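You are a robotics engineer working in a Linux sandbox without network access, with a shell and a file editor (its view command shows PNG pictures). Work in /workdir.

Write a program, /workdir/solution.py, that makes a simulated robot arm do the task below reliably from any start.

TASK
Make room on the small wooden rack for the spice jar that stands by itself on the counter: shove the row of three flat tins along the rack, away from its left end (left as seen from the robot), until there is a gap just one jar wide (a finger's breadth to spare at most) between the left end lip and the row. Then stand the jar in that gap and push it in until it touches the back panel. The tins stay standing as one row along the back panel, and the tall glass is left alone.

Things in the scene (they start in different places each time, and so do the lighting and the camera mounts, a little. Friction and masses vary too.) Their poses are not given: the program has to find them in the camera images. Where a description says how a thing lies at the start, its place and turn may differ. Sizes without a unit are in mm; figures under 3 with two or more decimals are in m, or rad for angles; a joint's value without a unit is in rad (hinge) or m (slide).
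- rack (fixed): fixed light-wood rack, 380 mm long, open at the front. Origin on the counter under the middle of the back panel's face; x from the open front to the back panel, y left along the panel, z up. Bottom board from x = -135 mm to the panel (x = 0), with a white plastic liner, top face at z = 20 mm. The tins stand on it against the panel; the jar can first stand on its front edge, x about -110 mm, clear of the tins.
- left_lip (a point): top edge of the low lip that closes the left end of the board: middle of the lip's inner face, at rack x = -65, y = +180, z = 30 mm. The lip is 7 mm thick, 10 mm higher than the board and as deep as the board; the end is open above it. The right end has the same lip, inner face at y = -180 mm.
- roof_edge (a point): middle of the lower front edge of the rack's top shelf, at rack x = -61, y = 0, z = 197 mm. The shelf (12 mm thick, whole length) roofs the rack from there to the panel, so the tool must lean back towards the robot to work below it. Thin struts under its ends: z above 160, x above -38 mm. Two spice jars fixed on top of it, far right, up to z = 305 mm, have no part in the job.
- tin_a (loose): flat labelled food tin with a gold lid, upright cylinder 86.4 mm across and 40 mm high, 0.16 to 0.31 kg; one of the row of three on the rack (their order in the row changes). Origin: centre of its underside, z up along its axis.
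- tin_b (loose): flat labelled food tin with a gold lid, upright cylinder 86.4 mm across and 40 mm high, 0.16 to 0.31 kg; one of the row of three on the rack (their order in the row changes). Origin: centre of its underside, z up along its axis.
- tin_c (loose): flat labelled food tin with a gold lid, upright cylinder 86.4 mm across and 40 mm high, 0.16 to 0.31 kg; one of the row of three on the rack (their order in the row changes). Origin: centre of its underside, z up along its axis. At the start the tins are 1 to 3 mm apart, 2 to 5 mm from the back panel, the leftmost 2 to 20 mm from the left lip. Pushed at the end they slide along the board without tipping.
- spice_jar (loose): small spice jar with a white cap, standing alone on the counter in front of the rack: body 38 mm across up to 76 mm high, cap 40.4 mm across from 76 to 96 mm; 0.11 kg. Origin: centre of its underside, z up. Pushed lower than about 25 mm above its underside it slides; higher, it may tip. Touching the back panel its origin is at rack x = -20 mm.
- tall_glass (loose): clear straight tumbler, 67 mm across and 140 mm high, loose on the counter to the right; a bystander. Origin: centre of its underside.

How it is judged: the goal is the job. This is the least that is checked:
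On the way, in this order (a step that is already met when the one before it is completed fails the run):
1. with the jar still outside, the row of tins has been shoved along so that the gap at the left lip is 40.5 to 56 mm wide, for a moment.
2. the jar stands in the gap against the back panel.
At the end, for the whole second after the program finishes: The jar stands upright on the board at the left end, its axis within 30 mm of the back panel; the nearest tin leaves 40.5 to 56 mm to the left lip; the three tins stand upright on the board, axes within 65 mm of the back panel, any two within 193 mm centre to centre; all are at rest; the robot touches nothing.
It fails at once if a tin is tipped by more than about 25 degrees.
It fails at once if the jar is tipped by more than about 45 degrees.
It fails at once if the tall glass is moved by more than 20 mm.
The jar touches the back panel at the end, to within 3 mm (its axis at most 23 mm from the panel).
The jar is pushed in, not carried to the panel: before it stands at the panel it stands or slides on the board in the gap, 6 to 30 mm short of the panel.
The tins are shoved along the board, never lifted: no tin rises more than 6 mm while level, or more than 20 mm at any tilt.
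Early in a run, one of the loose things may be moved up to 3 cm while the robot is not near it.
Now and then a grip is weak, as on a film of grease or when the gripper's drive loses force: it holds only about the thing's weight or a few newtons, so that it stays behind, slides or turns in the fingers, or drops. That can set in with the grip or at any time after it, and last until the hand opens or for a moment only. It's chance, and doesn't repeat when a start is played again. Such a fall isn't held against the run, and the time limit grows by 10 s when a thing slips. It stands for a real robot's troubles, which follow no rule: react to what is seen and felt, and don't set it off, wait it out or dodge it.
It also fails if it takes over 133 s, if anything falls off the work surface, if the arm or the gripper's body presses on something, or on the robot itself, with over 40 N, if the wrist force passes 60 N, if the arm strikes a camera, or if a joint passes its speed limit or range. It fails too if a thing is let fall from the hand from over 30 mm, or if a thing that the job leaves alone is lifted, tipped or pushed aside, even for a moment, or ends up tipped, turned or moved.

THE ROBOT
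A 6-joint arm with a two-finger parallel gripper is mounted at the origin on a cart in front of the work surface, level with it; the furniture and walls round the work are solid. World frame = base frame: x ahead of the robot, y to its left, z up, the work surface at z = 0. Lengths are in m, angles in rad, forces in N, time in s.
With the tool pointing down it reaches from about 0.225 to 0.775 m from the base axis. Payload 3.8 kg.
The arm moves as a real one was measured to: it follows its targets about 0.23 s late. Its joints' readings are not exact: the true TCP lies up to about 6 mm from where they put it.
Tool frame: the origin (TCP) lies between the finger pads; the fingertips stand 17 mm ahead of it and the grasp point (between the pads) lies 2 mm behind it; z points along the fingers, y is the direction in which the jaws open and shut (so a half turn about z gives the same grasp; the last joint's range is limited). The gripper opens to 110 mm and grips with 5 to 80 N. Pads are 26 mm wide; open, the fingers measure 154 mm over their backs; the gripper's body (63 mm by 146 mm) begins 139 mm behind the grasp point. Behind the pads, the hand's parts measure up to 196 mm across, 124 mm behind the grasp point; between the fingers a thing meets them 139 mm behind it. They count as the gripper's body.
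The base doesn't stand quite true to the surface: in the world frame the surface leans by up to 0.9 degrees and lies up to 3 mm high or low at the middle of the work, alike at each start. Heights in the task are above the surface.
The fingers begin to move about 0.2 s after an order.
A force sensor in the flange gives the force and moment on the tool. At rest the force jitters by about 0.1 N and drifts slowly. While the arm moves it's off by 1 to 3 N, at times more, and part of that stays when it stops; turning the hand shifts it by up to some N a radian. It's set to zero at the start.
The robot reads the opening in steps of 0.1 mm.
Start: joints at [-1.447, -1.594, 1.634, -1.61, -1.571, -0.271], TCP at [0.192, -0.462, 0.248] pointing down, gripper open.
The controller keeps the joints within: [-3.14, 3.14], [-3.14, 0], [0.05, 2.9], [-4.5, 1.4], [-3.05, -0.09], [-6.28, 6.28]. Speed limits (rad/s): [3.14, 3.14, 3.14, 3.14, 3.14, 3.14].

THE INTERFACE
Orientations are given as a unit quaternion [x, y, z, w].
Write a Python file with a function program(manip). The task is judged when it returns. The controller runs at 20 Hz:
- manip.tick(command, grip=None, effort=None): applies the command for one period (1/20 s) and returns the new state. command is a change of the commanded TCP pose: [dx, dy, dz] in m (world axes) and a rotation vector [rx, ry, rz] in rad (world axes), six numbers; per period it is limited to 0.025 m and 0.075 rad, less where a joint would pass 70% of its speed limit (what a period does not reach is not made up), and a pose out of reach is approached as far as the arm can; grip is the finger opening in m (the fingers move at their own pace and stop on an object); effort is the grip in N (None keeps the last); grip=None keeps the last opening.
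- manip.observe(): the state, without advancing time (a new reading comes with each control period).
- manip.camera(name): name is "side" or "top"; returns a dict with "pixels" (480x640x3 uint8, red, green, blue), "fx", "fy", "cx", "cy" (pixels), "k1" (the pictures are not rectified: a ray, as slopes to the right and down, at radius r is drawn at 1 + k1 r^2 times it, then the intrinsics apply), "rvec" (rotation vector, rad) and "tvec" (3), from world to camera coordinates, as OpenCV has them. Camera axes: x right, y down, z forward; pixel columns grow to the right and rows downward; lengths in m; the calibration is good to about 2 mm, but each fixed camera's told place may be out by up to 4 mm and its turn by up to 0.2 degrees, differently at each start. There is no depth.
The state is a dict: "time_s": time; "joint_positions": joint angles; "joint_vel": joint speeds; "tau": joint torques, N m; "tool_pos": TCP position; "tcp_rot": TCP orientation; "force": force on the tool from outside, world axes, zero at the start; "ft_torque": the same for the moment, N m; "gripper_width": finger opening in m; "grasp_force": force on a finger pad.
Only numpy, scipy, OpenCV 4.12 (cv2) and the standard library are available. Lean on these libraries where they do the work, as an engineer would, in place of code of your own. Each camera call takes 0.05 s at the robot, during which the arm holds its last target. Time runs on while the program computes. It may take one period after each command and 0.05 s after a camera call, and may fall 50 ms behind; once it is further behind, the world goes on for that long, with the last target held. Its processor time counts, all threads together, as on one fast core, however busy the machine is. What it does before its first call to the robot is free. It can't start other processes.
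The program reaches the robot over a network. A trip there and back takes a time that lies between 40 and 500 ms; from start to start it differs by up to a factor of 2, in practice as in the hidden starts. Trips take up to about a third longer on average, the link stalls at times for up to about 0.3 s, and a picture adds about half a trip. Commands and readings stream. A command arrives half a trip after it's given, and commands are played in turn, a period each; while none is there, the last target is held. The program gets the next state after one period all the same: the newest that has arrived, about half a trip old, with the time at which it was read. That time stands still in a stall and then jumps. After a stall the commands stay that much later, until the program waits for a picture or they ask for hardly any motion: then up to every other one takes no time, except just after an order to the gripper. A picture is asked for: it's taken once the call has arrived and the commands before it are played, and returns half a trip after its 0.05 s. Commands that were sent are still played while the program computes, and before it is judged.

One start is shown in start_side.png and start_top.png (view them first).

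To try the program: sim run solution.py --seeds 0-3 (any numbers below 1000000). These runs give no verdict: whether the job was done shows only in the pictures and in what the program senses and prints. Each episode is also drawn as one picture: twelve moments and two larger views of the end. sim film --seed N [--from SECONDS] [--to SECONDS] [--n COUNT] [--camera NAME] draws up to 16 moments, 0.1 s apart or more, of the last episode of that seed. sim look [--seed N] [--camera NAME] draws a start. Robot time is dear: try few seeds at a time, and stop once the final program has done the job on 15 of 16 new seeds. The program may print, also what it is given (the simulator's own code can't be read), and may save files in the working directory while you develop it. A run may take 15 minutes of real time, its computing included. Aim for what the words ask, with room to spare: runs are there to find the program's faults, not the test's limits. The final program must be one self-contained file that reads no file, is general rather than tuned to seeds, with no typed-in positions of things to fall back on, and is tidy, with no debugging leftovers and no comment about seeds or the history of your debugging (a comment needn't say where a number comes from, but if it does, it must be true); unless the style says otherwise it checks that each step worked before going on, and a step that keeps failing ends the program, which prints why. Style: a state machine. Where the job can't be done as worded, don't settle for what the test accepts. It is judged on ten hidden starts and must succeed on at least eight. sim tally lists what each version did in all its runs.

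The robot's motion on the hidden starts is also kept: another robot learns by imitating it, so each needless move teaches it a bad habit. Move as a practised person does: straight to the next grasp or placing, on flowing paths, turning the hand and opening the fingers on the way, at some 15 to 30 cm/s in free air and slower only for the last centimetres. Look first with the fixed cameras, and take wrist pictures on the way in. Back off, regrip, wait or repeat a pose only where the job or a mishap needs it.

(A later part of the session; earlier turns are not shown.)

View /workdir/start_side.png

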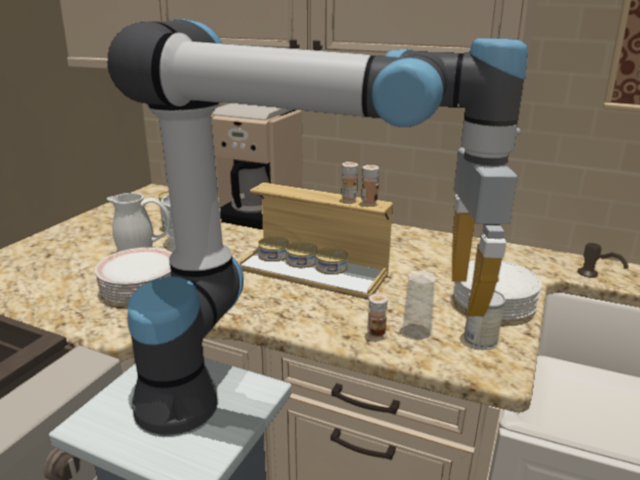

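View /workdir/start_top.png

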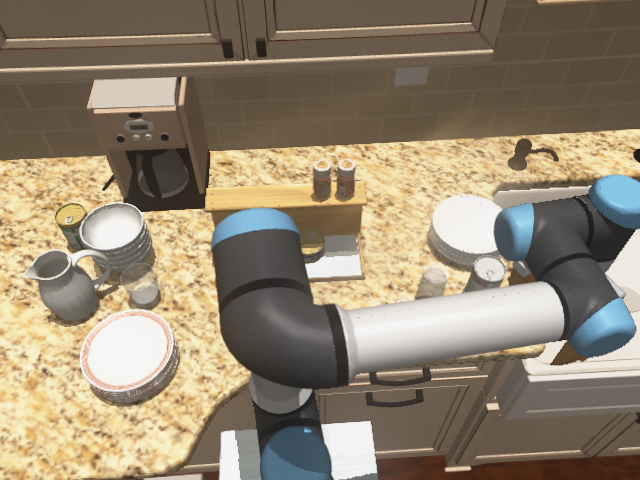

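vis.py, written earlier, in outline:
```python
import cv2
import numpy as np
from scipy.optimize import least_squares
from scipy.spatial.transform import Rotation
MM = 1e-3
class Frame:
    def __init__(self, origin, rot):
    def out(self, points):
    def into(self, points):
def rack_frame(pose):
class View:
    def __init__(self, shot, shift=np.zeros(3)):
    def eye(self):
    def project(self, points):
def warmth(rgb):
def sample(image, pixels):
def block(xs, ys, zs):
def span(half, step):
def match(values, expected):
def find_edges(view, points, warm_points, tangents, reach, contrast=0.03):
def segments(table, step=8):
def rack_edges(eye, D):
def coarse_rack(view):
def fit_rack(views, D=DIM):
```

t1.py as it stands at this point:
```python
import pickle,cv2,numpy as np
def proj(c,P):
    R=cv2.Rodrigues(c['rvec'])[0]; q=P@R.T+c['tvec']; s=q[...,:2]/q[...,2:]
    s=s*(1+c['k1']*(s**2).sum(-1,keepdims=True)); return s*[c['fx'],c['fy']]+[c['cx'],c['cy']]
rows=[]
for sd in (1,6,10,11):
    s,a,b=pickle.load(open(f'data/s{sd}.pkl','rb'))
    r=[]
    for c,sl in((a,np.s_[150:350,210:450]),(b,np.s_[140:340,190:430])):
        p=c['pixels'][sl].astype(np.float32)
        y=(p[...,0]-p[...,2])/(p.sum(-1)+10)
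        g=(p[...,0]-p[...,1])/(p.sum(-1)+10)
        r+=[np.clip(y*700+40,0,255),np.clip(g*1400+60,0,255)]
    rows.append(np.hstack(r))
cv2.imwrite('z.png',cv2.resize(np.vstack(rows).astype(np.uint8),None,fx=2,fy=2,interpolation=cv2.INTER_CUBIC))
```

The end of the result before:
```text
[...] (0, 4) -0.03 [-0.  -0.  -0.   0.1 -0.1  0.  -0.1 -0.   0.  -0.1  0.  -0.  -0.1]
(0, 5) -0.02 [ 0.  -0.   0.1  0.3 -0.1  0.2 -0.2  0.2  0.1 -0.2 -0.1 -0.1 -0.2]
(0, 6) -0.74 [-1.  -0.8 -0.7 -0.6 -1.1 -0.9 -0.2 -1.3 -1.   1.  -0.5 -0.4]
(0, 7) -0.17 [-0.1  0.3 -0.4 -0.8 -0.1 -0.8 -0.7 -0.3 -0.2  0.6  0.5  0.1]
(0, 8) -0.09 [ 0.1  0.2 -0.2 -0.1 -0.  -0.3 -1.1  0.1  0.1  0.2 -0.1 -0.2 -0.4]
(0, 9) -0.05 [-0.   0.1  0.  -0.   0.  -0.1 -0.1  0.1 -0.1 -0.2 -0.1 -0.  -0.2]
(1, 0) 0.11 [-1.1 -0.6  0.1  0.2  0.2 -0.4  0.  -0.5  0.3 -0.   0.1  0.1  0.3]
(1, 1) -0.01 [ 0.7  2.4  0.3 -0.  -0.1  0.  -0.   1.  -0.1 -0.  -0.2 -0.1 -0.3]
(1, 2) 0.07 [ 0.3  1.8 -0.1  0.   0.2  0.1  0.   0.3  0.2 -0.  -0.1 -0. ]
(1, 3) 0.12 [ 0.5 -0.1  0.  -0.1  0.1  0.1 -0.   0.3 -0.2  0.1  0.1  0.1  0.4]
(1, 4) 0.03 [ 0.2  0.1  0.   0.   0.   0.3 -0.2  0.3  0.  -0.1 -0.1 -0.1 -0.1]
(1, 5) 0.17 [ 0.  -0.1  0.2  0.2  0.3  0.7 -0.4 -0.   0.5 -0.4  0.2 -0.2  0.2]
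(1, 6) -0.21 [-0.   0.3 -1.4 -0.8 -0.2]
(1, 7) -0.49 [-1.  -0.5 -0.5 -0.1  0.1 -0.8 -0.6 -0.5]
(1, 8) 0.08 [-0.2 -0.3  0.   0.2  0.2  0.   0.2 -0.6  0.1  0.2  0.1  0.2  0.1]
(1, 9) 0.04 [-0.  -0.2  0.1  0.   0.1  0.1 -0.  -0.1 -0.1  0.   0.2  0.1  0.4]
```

```bash
cd /workdir; sed -i 's/DIM=\[.*/DIM=[188,11,-131,9,0,188,180]/' vis.py; cat >> vis.py <<'E'

def redness(rgb):
    r, g, b = rgb[..., 0], rgb[..., 1], rgb[..., 2]
    return (r - g - 0.6 * abs(g - b)) / (r + g + b + 30)

def billboard(view, places, marks):
    """marks: across, towards the camera, up"""
    toward = (view.eye - places) * [1, 1, 0]
    toward /= np.linalg.norm(toward, axis=-1, keepdims=True)
    across = np.cross([0, 0, 1], toward)
    return places[:, None] + marks[:, :1] * across[:, None] + marks[:, 1:2] * toward[:, None] + marks[:, 2:] * [0, 0, 1]

def coarse_jar(view, places):
    neck = block([-10, 0, 10], [16], [64, 70]); body=block([-10, 0, 10], [16], [8,20,35,50])
    cap = block([-12, 0, 12], [17], [82, 90])
    flank = block([-27, 27], [0], [10,30,50,68])
    pts=view.project(billboard(view, places, np.vstack([neck,body,cap,flank])*MM))
    r=sample(redness(view.rgb),pts); w=sample(view.warmth,pts[:,18:24])
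    return r[:,:6].mean(1)+.5*r[:,6:18].mean(1)-r[:,18:24].mean(1)-.5*r[:,24:].mean(1)-.5*abs(w-.02).mean(1)
E
cat > t4.py <<'E'
from vis import *
import pickle,time
np.set_printoptions(precision=1,suppress=True,linewidth=200)
ims=[]
for sd in range(13):
    s,a,b=pickle.load(open(f'data/s{sd}.pkl','rb'))
    V=[View(a),View(b)];st,found,sc=fit_rack(V);rack=rack_frame(st);v=V[0]
    pl=rack.out(block(np.arange(-340,-150,5),span(350,4),[0])*MM)
    sc=coarse_jar(v,pl);j=pl[sc.argmax()]
    print(sd,j*1e3,rack.into(j)*1e3,'%.3f %.3f'%(sc.max(),sc[np.linalg.norm(pl-j,axis=1)>.05].max()))
    c=v.project(j+[0,0,.05]).astype(int);o=c-[16,28]
    cr=v.rgb[o[1]:o[1]+56,o[0]:o[0]+32]
    g=lambda x:np.repeat(np.clip(x,0,255)[...,None],3,2)
    ims.append(np.vstack([cr[...,::-1],g(redness(cr)*1200+80),g(warmth(cr)*700+40)]))
cv2.imwrite('z.png',cv2.resize(np.hstack(ims).astype(np.uint8),None,fx=4.5,fy=4.5,interpolation=cv2.INTER_CUBIC))
E
OMP_NUM_THREADS=1 python3 t4.py
```

View /workdir/z.png

```text
0 [ 477.4 -149.2   -3.7] [-205.  -48.   -0.] 0.086 0.023
1 [ 496.1 -197.5   -2.4] [-180.  -48.    0.] 0.058 0.040
2 [ 386.8 -176.4    1.1] [-240. -132.   -0.] 0.080 0.028
3 [451.3  -0.1   1.4] [-185.   40.    0.] 0.067 0.034
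4 [ 427.5 -218.4    2. ] [-235. -124.   -0.] 0.054 0.033
5 [415.4  40.5  -0. ] [-195.   16.    0.] 0.072 0.040
6 [431.3  37.8  -1.8] [-210.  132.   -0.] 0.099 0.040
7 [424.4 -29.7  -1.9] [-200.   32.   -0.] 0.066 0.030
8 [ 410.3 -114.8    0.4] [-190.    8.    0.] 0.041 0.027
9 [ 411.6 -177.9    0.7] [-195. -176.   -0.] 0.058 0.042
10 [427.   95.8   0.3] [-215.  100.    0.] 0.055 0.026
11 [453.2  15.5   1. ] [-185.    4.   -0.] 0.056 0.026
12 [ 387.6 -212.2    1.5] [-155. -280.    0.] 0.097 0.036
```

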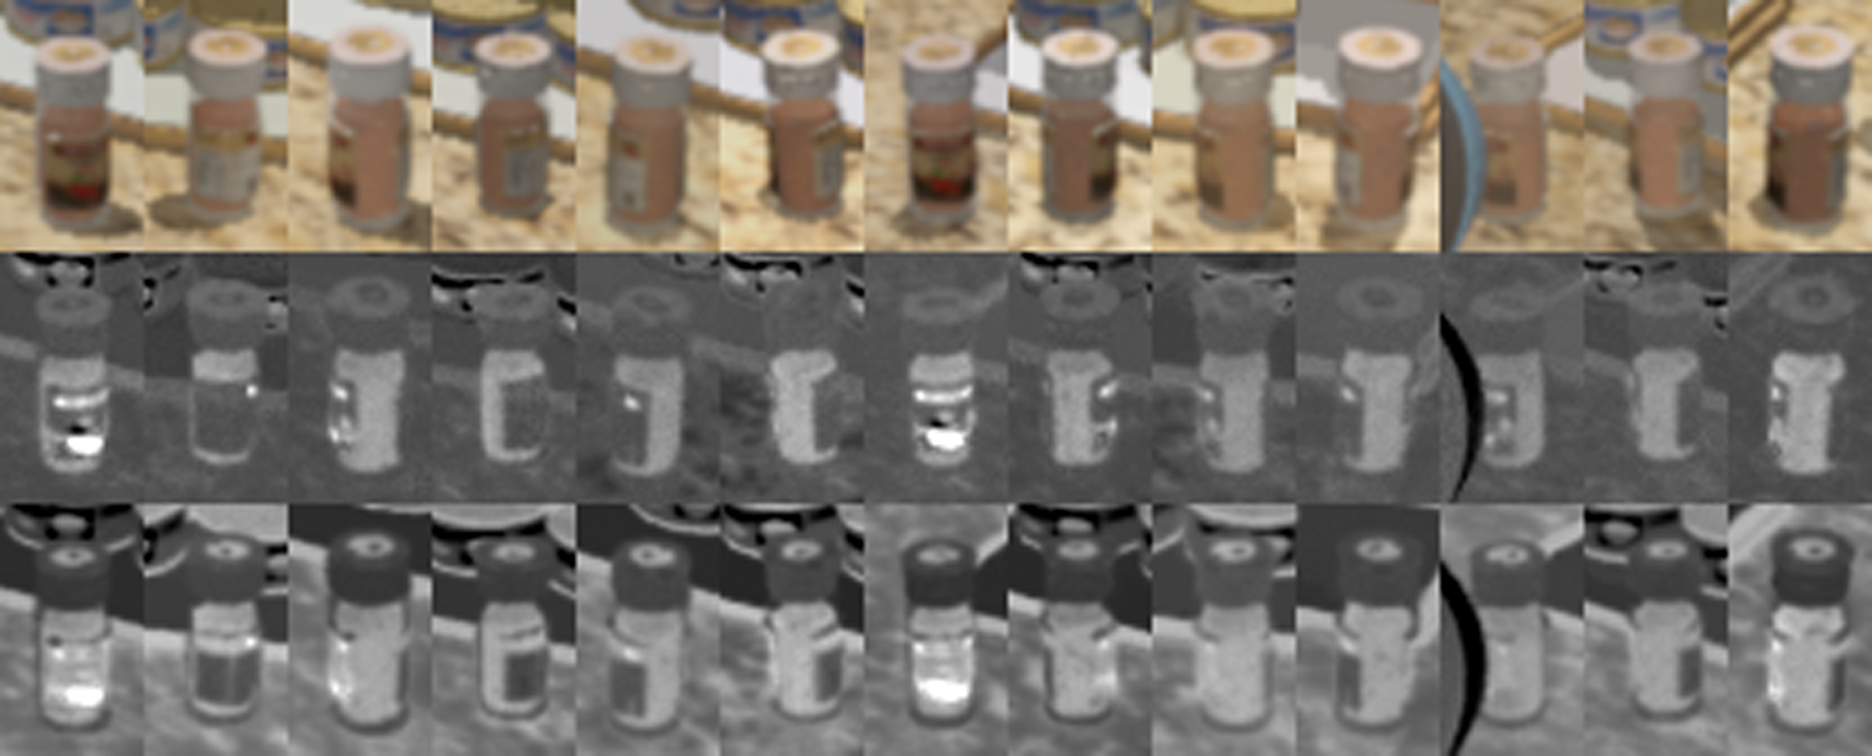

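```bash
cd /workdir; cat > arm.py <<'E'

PERIOD = 0.05
LEAN = np.radians(30)

def tool_rotation(heading, lean):
    return Rotation.from_euler("ZY", [heading, np.pi - lean])

class Arm:
    def __init__(self, manip):
        self.manip = manip
        self.state = manip.observe()
        left = Rotation.from_quat(self.state["tcp_rot"]).apply([0, 1, 0])
        self.target = np.r_[self.state["tool_pos"], np.arctan2(-left[0], left[1]), 0.0]
        self.log=[]
    def step(self, pose, grip=None, effort=None):
        turn = tool_rotation(*pose[3:]) * tool_rotation(*self.target[3:]).inv()
        self.state = self.manip.tick(np.r_[pose[:3] - self.target[:3], turn.as_rotvec()], grip, effort)
        self.target = np.array(pose)
        self.log.append((self.target,self.state))
    def wait(self, seconds, grip=None, effort=None):
        for _ in range(round(seconds / PERIOD)):
            self.step(self.target, grip, effort); grip=effort=None
    def move(self, legs, blend=0.4, grip=None):
        poses, times = [self.target], [0.0]
        for pose, speed in legs:
            change = abs(pose - poses[-1])
            times.append(times[-1] + max(np.linalg.norm(change[:3]) / speed, np.linalg.norm(change[3:]) / 0.9, 1e-3))
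            poses.append(pose)
        window = np.hanning(round(blend / PERIOD) + 2)[1:-1]
        t = np.arange(2 - len(window), np.ceil(times[-1] / PERIOD) + len(window)) * PERIOD
        path = np.stack([np.convolve(np.interp(t, times, c), window / window.sum(), "valid") for c in np.transpose(poses)], 1)
        for pose in path:
            self.step(pose, grip); grip=None
E
cat > p1_body.py <<'E'

import pickle
def program(manip):
    arm=Arm(manip); shots={}
    def snap(n):
        a=manip.camera('side'); s=manip.observe(); b=manip.camera('top'); shots[n]=(s,a,b); return a,b
    a,b=snap('start'); V=[View(a),View(b)]
    st,_,_=fit_rack(V); rack=rack_frame(st); yaw=st[3]
    P=lambda x,y,z: np.r_[rack.out(np.array([x,y,z])*MM),yaw,LEAN]
    def touch(name,d,maxmm):
        arm.wait(.8); f0=arm.state['force'].copy(); d=rack.rot@np.array(d,float)
        for i in range(int(maxmm/.15)):
            arm.step(arm.target+np.r_[d*.15*MM,0,0])
            if np.linalg.norm(arm.state['force']-f0)>2.0: break
        hit=arm.state['tool_pos']; 
        arm.wait(1.)
        print(name,'hit',(rack.into(hit)*1e3).round(1),'pos',(rack.into(arm.state['tool_pos'])*1e3).round(1),'cmd',(rack.into(arm.target[:3])*1e3).round(1),'F',((arm.state['force']-f0)@rack.rot).round(1),arm.state['time_s'])
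    try:
        arm.move([(P(-200,60,200),.28),(P(-110,205,140),.25),(P(-44,205,60),.15)],grip=0.0,blend=.7)
        arm.wait(.5); snap('pre'); print(arm.state['gripper_width'],arm.state['joint_positions'],(arm.state['tool_pos']-arm.target[:3])*1e3)
        arm.move([(P(-44,145,60),.06)]); arm.wait(.5); snap('shoved')
        arm.move([(P(-44,160,60),.06),(P(-105,160,60),.1),(P(-105,160,50),.06)])
        touch('board',(0,0,-1),20); snap('board')
        z=rack.into(arm.state['tool_pos'])[2]*1e3
        arm.move([(P(-105,166,z+5),.05)])
        touch('lip',(0,1,0),20); 
        arm.move([(P(-105,160,z+10),.05),(P(-32,160,z+18),.08)])
        touch('panel',(1,0,0),25); snap('panel')
        arm.move([(P(-60,160,70),.1),(P(-110,156,110),.15)],grip=.04); arm.wait(.5); snap('front')
        v=V[0];pl=rack.out(block(np.arange(-340,-150,5),span(350,4),[0])*MM); j=rack.into(pl[coarse_jar(v,pl).argmax()])*1e3
        arm.move([(P(j[0]-30,j[1],150),.2)],grip=.07); arm.wait(.5); snap('hover')
    finally:
        pickle.dump((st,shots,arm.log),open('data/p1.pkl','wb'))
E
cat vis.py arm.py p1_body.py > p1.py; sim run p1.py --seeds 2
```

```text
seed 2: ran (46.74 s, 0.07 s of it while the program computed)
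  peaks (forces smoothed over 0.04 s; joint_speed as a share of its limit): {'wrist_N': 20.67, 'joint_speed': 0.28}
  printed:
    0.000432 [ 0.040464 -1.312812  2.100852 -2.874276 -1.664784  0.164004] [-3.67193169  0.5437919   4.34121355]
    board hit [-104.8  160.    37.7] pos [-104.4  160.1   36.2] cmd [-105.   160.    35.1] F [-5.8 -0.1 11.7] 18.925
    lip hit [-105.   169.1   41.2] pos [-104.9  170.4   41.2] cmd [-105.   171.6   41.2] F [-1.1 -8.8  1.9] 24.6833
    panel hit [-10.5 160.   54.1] pos [ -8.5 160.1  53.7] cmd [ -7.5 160.   54.2] F [-17.9  -1.2   8.1] 36.1583
seed 2 drawn, picture: /workdir/pics/film_14_2.png
1 run
```

View /workdir/pics/film_14_2.png

```bash
cd /workdir; cat > t5.py <<'E'
from vis import *
import pickle
np.set_printoptions(precision=1,suppress=True,linewidth=200)
st,shots,log=pickle.load(open('data/p1.pkl','rb'));rack=rack_frame(st)
for i,(t,s) in enumerate(log):
    if (i<125 and i%3==0) or 17.2<s['time_s']<18.5 or 34.4<s['time_s']<35.7: print(i,'%.2f'%s['time_s'],rack.into(t[:3])*1e3,rack.into(s['tool_pos'])*1e3,s['force']@rack.rot,'%.1f'%(s['gripper_width']*1e3),s['grasp_force'])
rows=[]
for n in ['pre','shoved','front','hover']:
    s,a,b=shots[n];print(n,s['time_s'],rack.into(s['tool_pos'])*1e3)
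    rows.append(np.hstack([a['pixels'][150:350,210:450],b['pixels'][140:340,190:430]]))
cv2.imwrite('z.png',cv2.resize(np.vstack([np.hstack(rows[:2]),np.hstack(rows[2:])])[...,::-1],None,fx=2,fy=2,interpolation=cv2.INTER_CUBIC))
E
python3 t5.py
```

View /workdir/z.png

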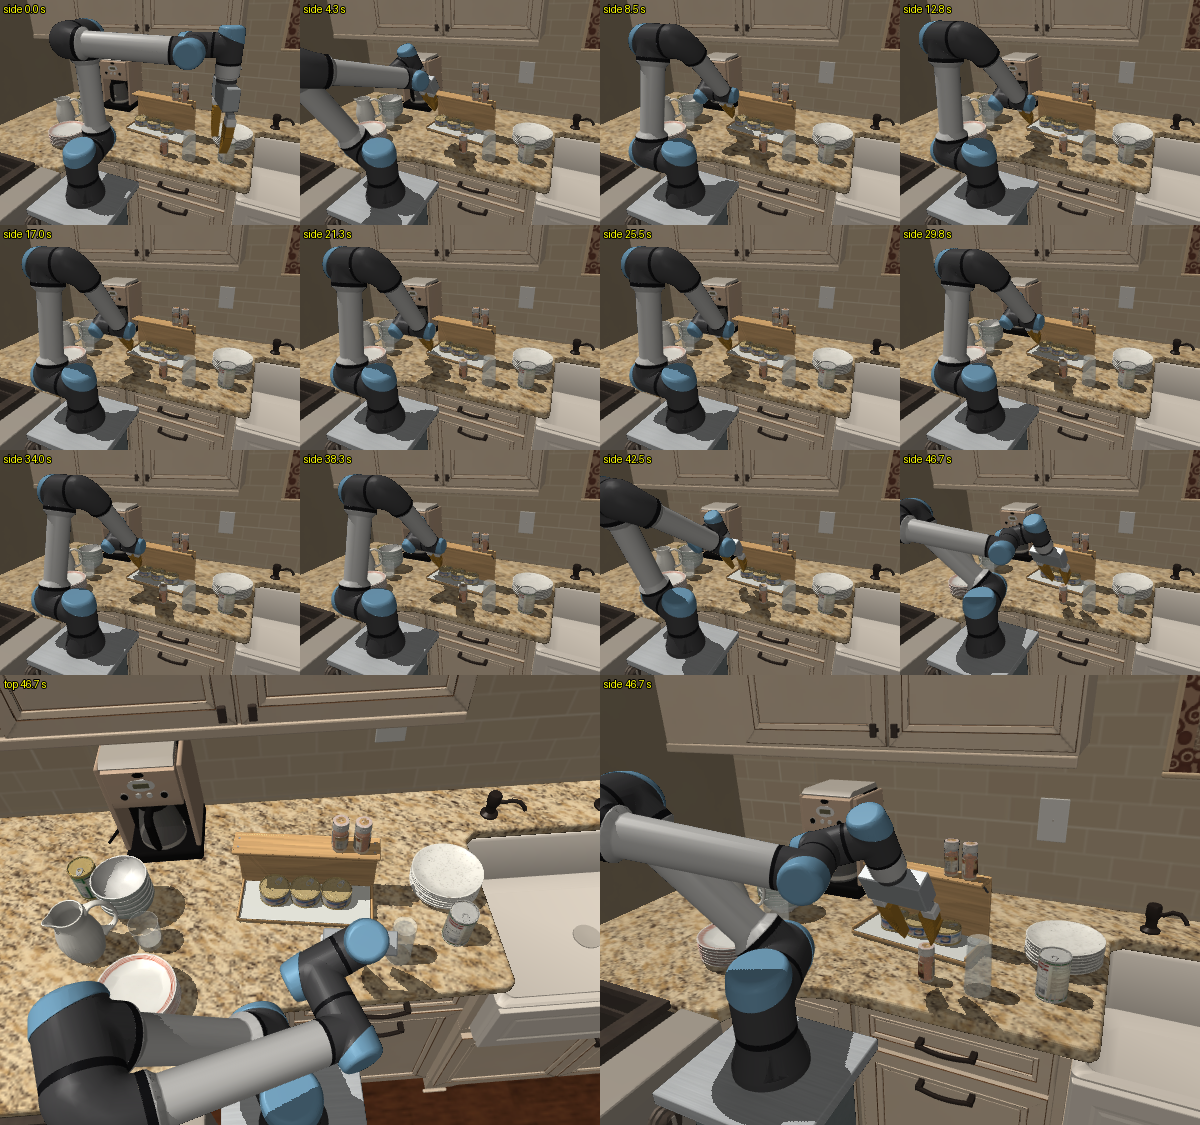

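```text
0 1.35 [-388.1 -444.6  245.8] [-388.1 -444.7  245.8] [0.1 0.1 0. ] 110.5 0.0
3 1.50 [-386.9 -441.4  245.5] [-388.1 -444.7  245.8] [ 0.3 -0.2 -0.2] 110.5 0.0
6 1.65 [-381.4 -426.8  244.2] [-388.1 -444.7  245.8] [ 0.2 -0.1  0.2] 110.5 0.0
9 1.73 [-370.5 -397.5  241.5] [-388.1 -444.7  245.8] [ 0.1  0.  -0.1] 110.5 0.0
12 1.96 [-356.4 -359.7  238.1] [-388.1 -444.6  245.8] [-0.1 -0.  -0. ] 110.5 0.0
15 2.11 [-341.8 -320.5  234.6] [-387.7 -443.5  245.7] [ 0.  -1.2 -0.6] 81.4 0.0
18 2.27 [-327.2 -281.3  231. ] [-385.  -436.5  245. ] [ 0.2 -1.6  0.1] 17.0 0.0
21 2.36 [-312.6 -242.1  227.4] [-381.3 -426.8  244.2] [-0.4 -1.4 -0.2] 2.5 0.0
24 2.54 [-298.  -202.9  223.9] [-368.6 -394.1  241.7] [-0.1 -1.1  0.4] 0.4 0.0
27 2.68 [-283.4 -163.7  220.3] [-355.9 -360.8  238.9] [-1.  -0.8  0.1] 0.4 0.0
30 2.84 [-268.7 -124.4  216.7] [-340.7 -320.6  235.3] [-0.  -0.4 -1.3] 0.4 0.0
33 2.95 [-254.1  -85.2  213.2] [-330.1 -292.5  232.7] [-0.1 -0.6  0.5] 0.4 0.0
36 3.14 [-239.5  -46.   209.6] [-311.3 -242.6  228. ] [ 0.2 -0.6  0.4] 0.4 0.0
39 3.31 [-224.9   -6.8  206. ] [-295.  -199.2  223.8] [ 0.5 -1.2  0.8] 0.4 0.0
42 3.46 [-209.8   31.3  201.5] [-280.3 -160.2  220.1] [-0.   0.6  0.7] 0.4 0.0
45 3.62 [-193.5   66.7  194.2] [-264.8 -119.   216.2] [-1.  -0.8  0.6] 0.4 0.0
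48 3.76 [-175.7   98.7  183.6] [-251.   -82.2  212.7] [-1.1  0.9  0.8] 0.4 0.0
51 3.91 [-157.2  129.   171.4] [-236.3  -43.3  209.1] [-0.9  1.9  1.7] 0.4 0.0
54 4.06 [-138.5  158.8  158.9] [-221.5   -4.6  205.3] [ 0.7  1.  -0.9] 0.4 0.0
57 4.22 [-120.5  184.3  145.8] [-205.3   34.6  199.8] [-0.5  1.2  0.4] 0.4 0.0
60 4.33 [-104.   199.7  130.9] [-193.6   59.7  194.5] [0.3 0.7 0.2] 0.4 0.0
63 4.52 [-89.  204.6 114.4] [-171.4  100.9  181.9] [-2.   0.8  2.3] 0.4 0.0
66 4.61 [-74.6 205.   97.1] [-160.3  119.8  174.9] [-0.3 -0.4  1.2] 0.4 0.0
69 4.78 [-60.9 205.   80.4] [-140.   152.8  161.4] [0.9 1.2 0.2] 0.4 0.0
72 4.97 [-50.3 205.   67.7] [-117.6  183.3  144. ] [-1.4  1.1  0.6] 0.4 0.0
75 5.11 [-45.2 205.   61.4] [-102.5  196.4  129.5] [-0.3  0.6 -0.1] 0.4 0.0
78 5.23 [-44. 205.  60.] [-89.9 201.9 115.7] [-0.9  1.6  0.4] 0.4 0.0
81 5.40 [-44. 205.  60.] [-73.9 204.3  96.8] [-1.1  2.   1. ] 0.4 0.0
84 5.56 [-44. 205.  60.] [-60.4 204.9  80.3] [-1.7  1.8  1.1] 0.4 0.0
87 5.71 [-44. 205.  60.] [-51.3 205.   68.9] [0.3 0.6 0.8] 0.4 0.0
90 7.38 [-44.  204.9  60. ] [-44. 205.  60.] [-0.4  1.2  0.6] 0.4 0.0
93 7.58 [-44.  202.2  60. ] [-44. 205.  60.] [-0.6  1.5  0.7] 0.4 0.0
96 7.74 [-44.  194.5  60. ] [-44. 205.  60.] [-0.9  1.2  0.8] 0.4 0.0
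99 7.89 [-44.  185.5  60. ] [-44. 205.  60.] [-0.6  1.   0.5] 0.4 0.0
102 8.03 [-44.  176.5  60. ] [-44. 205.  60.] [-0.7  1.4  1. ] 0.4 0.0
105 8.17 [-44.  167.5  60. ] [-44.  204.1  60. ] [-0.6  1.2  0.7] 0.4 0.0
108 8.33 [-44.  158.5  60. ] [-44.  199.7  60. ] [-0.6  1.5  0.2] 0.4 0.0
111 8.48 [-44.  149.9  60. ] [-44.  192.7  59.9] [0.2 1.2 0.5] 0.4 0.0
114 8.57 [-44.  145.4  60. ] [-44.  187.7  60. ] [-0.5  1.2 -0.6] 0.4 0.0
117 8.73 [-44. 145.  60.] [-44.  178.5  60. ] [ 0.2  1.4 -0.8] 0.4 0.0
120 8.93 [-44. 145.  60.] [-44.  167.3  60. ] [-0.8  3.3  0.1] 0.4 0.841378765180707
123 9.09 [-44. 145.  60.] [-44.1 157.6  59.9] [-2.3  3.5  1.2] 0.4 1.3284824509173632
256 17.27 [-105.   160.    37.1] [-105.   160.    39.4] [-0.6  1.   0.4] 0.4 0.001940867368048771
257 17.32 [-105.   160.    36.9] [-105.   160.    39.2] [-0.8  1.1  0.6] 0.4 0.012032470458507305
258 17.33 [-105.   160.    36.8] [-105.   160.    39.2] [-1.   1.3  0.5] 0.4 0.01778576181095559
259 17.38 [-105.   160.    36.6] [-105.  160.   39.] [-0.9  1.2  0.6] 0.4 0.04372398485429585
260 17.43 [-105.   160.    36.5] [-105.   160.    38.9] [-0.9  0.9  0.7] 0.4 0.08410409357111348
261 17.48 [-105.   160.    36.3] [-105.   160.    38.8] [-0.5  0.9  0.5] 0.4 0.12935348301652994
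262 17.52 [-105.   160.    36.2] [-105.   160.    38.7] [-0.8  1.1  0.6] 0.4 0.19794292744336417
263 17.57 [-105.  160.   36.] [-105.   160.    38.5] [-0.7  1.2  0.9] 0.4 0.28228845934791025
264 17.67 [-105.   160.    35.9] [-104.9  160.    38.3] [-0.8  0.8  1.2] 0.4 0.47789562377147377
265 17.72 [-105.   160.    35.7] [-104.9  160.    38.2] [-0.8  0.9  1.7] 0.4 0.6068707260419615
266 17.77 [-105.   160.    35.6] [-104.9  160.    38. ] [-1.   0.8  2.1] 0.4 0.776974547188729
267 17.82 [-105.   160.    35.4] [-104.9  160.    37.9] [-1.1  1.3  2.3] 0.4 0.9395583928562701
268 17.88 [-105.   160.    35.3] [-104.9  160.    37.8] [-1.2  0.9  2.8] 0.4 1.1174124508397654
269 17.93 [-105.   160.    35.1] [-104.8  160.    37.7] [-1.7  0.9  3.2] 0.4 1.310627938946709
270 17.98 [-105.   160.    35.1] [-104.8  160.    37.6] [-1.7  0.7  4. ] 0.4 1.518927236320451
271 18.02 [-105.   160.    35.1] [-104.8  160.    37.5] [-1.8  0.6  4.2] 0.4 1.704071246786043
272 18.07 [-105.   160.    35.1] [-104.8  160.    37.4] [-1.8  0.8  4.7] 0.4 1.9402897256035345
273 18.11 [-105.   160.    35.1] [-104.7  160.    37.3] [-2.2  1.   5.1] 0.4 2.150104137951132
274 18.16 [-105.   160.    35.1] [-104.7  160.    37.2] [-1.9  0.9  5.8] 0.4 2.4187109150261676
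275 18.21 [-105.   160.    35.1] [-104.7  160.    37.1] [-2.6  0.8  6.4] 0.4 2.701259304940322
276 18.27 [-105.   160.    35.1] [-104.6  160.    37. ] [-3.2  1.1  7.2] 0.4 3.050184821258881
277 18.32 [-105.   160.    35.1] [-104.6  160.    36.9] [-2.9  1.1  7.6] 0.4 3.367091571801737
278 18.37 [-105.   160.    35.1] [-104.6  160.    36.8] [-3.6  1.   8.9] 0.4 3.7075614709920046
279 18.42 [-105.   160.    35.1] [-104.6  160.1   36.7] [-4.3  0.6  9.2] 0.4 4.057592706394644
280 18.47 [-105.   160.    35.1] [-104.5  160.1   36.6] [-4.7  1.  10.6] 0.4 4.414313962643064
568 34.42 [ -9.8 160.   54.2] [-12.5 160.   54.2] [-1.3  1.2  0.1] 0.4 0.0
569 34.43 [ -9.6 160.   54.2] [-12.5 160.   54.2] [-0.4  1.1  0.4] 0.4 0.0
570 34.47 [ -9.5 160.   54.2] [-12.4 160.   54.2] [-0.5  1.   0.1] 0.4 0.0
571 34.53 [ -9.3 160.   54.2] [-12.2 160.   54.2] [-0.9  0.9  0.2] 0.4 0.0
572 34.64 [ -9.2 160.   54.2] [-11.9 160.   54.2] [-1.2  0.9  0.1] 0.4 0.0025011385027085
573 34.67 [ -9.  160.   54.2] [-11.8 160.   54.2] [-1.1  0.8  0.2] 0.4 0.010217771300631284
574 34.73 [ -8.9 160.   54.2] [-11.6 160.   54.2] [-0.6  1.   0.3] 0.4 0.034979086906758994
575 34.77 [ -8.7 160.   54.2] [-11.5 160.   54.2] [-1.2  0.9  0.1] 0.4 0.07775391597988346
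576 34.81 [ -8.6 160.   54.2] [-11.4 160.   54.2] [-1.1  0.7  0.1] 0.4 0.11704084899974987
577 34.86 [ -8.4 160.   54.2] [-11.2 160.   54.2] [-1.3  0.8 -0.1] 0.4 0.19308509145048447
578 34.91 [ -8.3 160.   54.2] [-11.1 160.   54.2] [-1.6  0.5 -0.1] 0.4 0.2906012196763186
579 34.93 [ -8.1 160.   54.2] [-11.  160.   54.2] [-2.   0.8  0. ] 0.4 0.3477052356902277
580 34.98 [ -8.  160.   54.2] [-10.9 160.   54.2] [-2.1  0.9  0.4] 0.4 0.45549329195637256
581 35.02 [ -7.8 160.   54.2] [-10.8 160.   54.2] [-2.6  0.8  0.1] 0.4 0.6062956964888144
582 35.11 [ -7.7 160.   54.2] [-10.6 160.   54.1] [-2.9  0.9  0.3] 0.4 0.9110553076607175
583 35.16 [ -7.5 160.   54.2] [-10.5 160.   54.1] [-3.6  0.5  0.5] 0.4 1.1268668586853892
584 35.23 [ -7.5 160.   54.2] [-10.3 160.   54.1] [-3.9  0.9  1. ] 0.4 1.4539137692190707
585 35.27 [ -7.5 160.   54.2] [-10.2 160.   54. ] [-4.3  0.8  1.1] 0.4 1.7292094946606085
586 35.33 [ -7.5 160.   54.2] [-10. 160.  54.] [-4.7  0.8  1.3] 0.4 2.0827579661272466
587 35.38 [ -7.5 160.   54.2] [ -9.9 160.   54. ] [-5.5  0.2  1.8] 0.4 2.4144492053892463
588 35.43 [ -7.5 160.   54.2] [ -9.8 160.1  54. ] [-6.7  0.4  1.8] 0.4 2.772082001902163
589 35.49 [ -7.5 160.   54.2] [ -9.7 160.1  53.9] [-7.2  0.4  2.6] 0.4 3.222505113808438
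590 35.54 [ -7.5 160.   54.2] [ -9.6 160.1  53.9] [-8.3  0.4  2.6] 0.4 3.636831765761599
591 35.59 [ -7.5 160.   54.2] [ -9.5 160.1  53.9] [-9.2  0.1  3.2] 0.4 4.077339812647551
592 35.64 [ -7.5 160.   54.2] [ -9.3 160.1  53.9] [-9.7  0.2  3.6] 0.4 4.543685701210052
593 35.69 [ -7.5 160.   54.2] [ -9.2 160.1  53.8] [-10.5   0.2   3.8] 0.4 5.03546585328877
pre 6.625 [-44. 205.  60.]
shoved 10.0167 [-44.1 145.4  60. ]
front 40.2917 [-110.  156.  110.]
hover 44.4583 [-270. -132.  150.]
```

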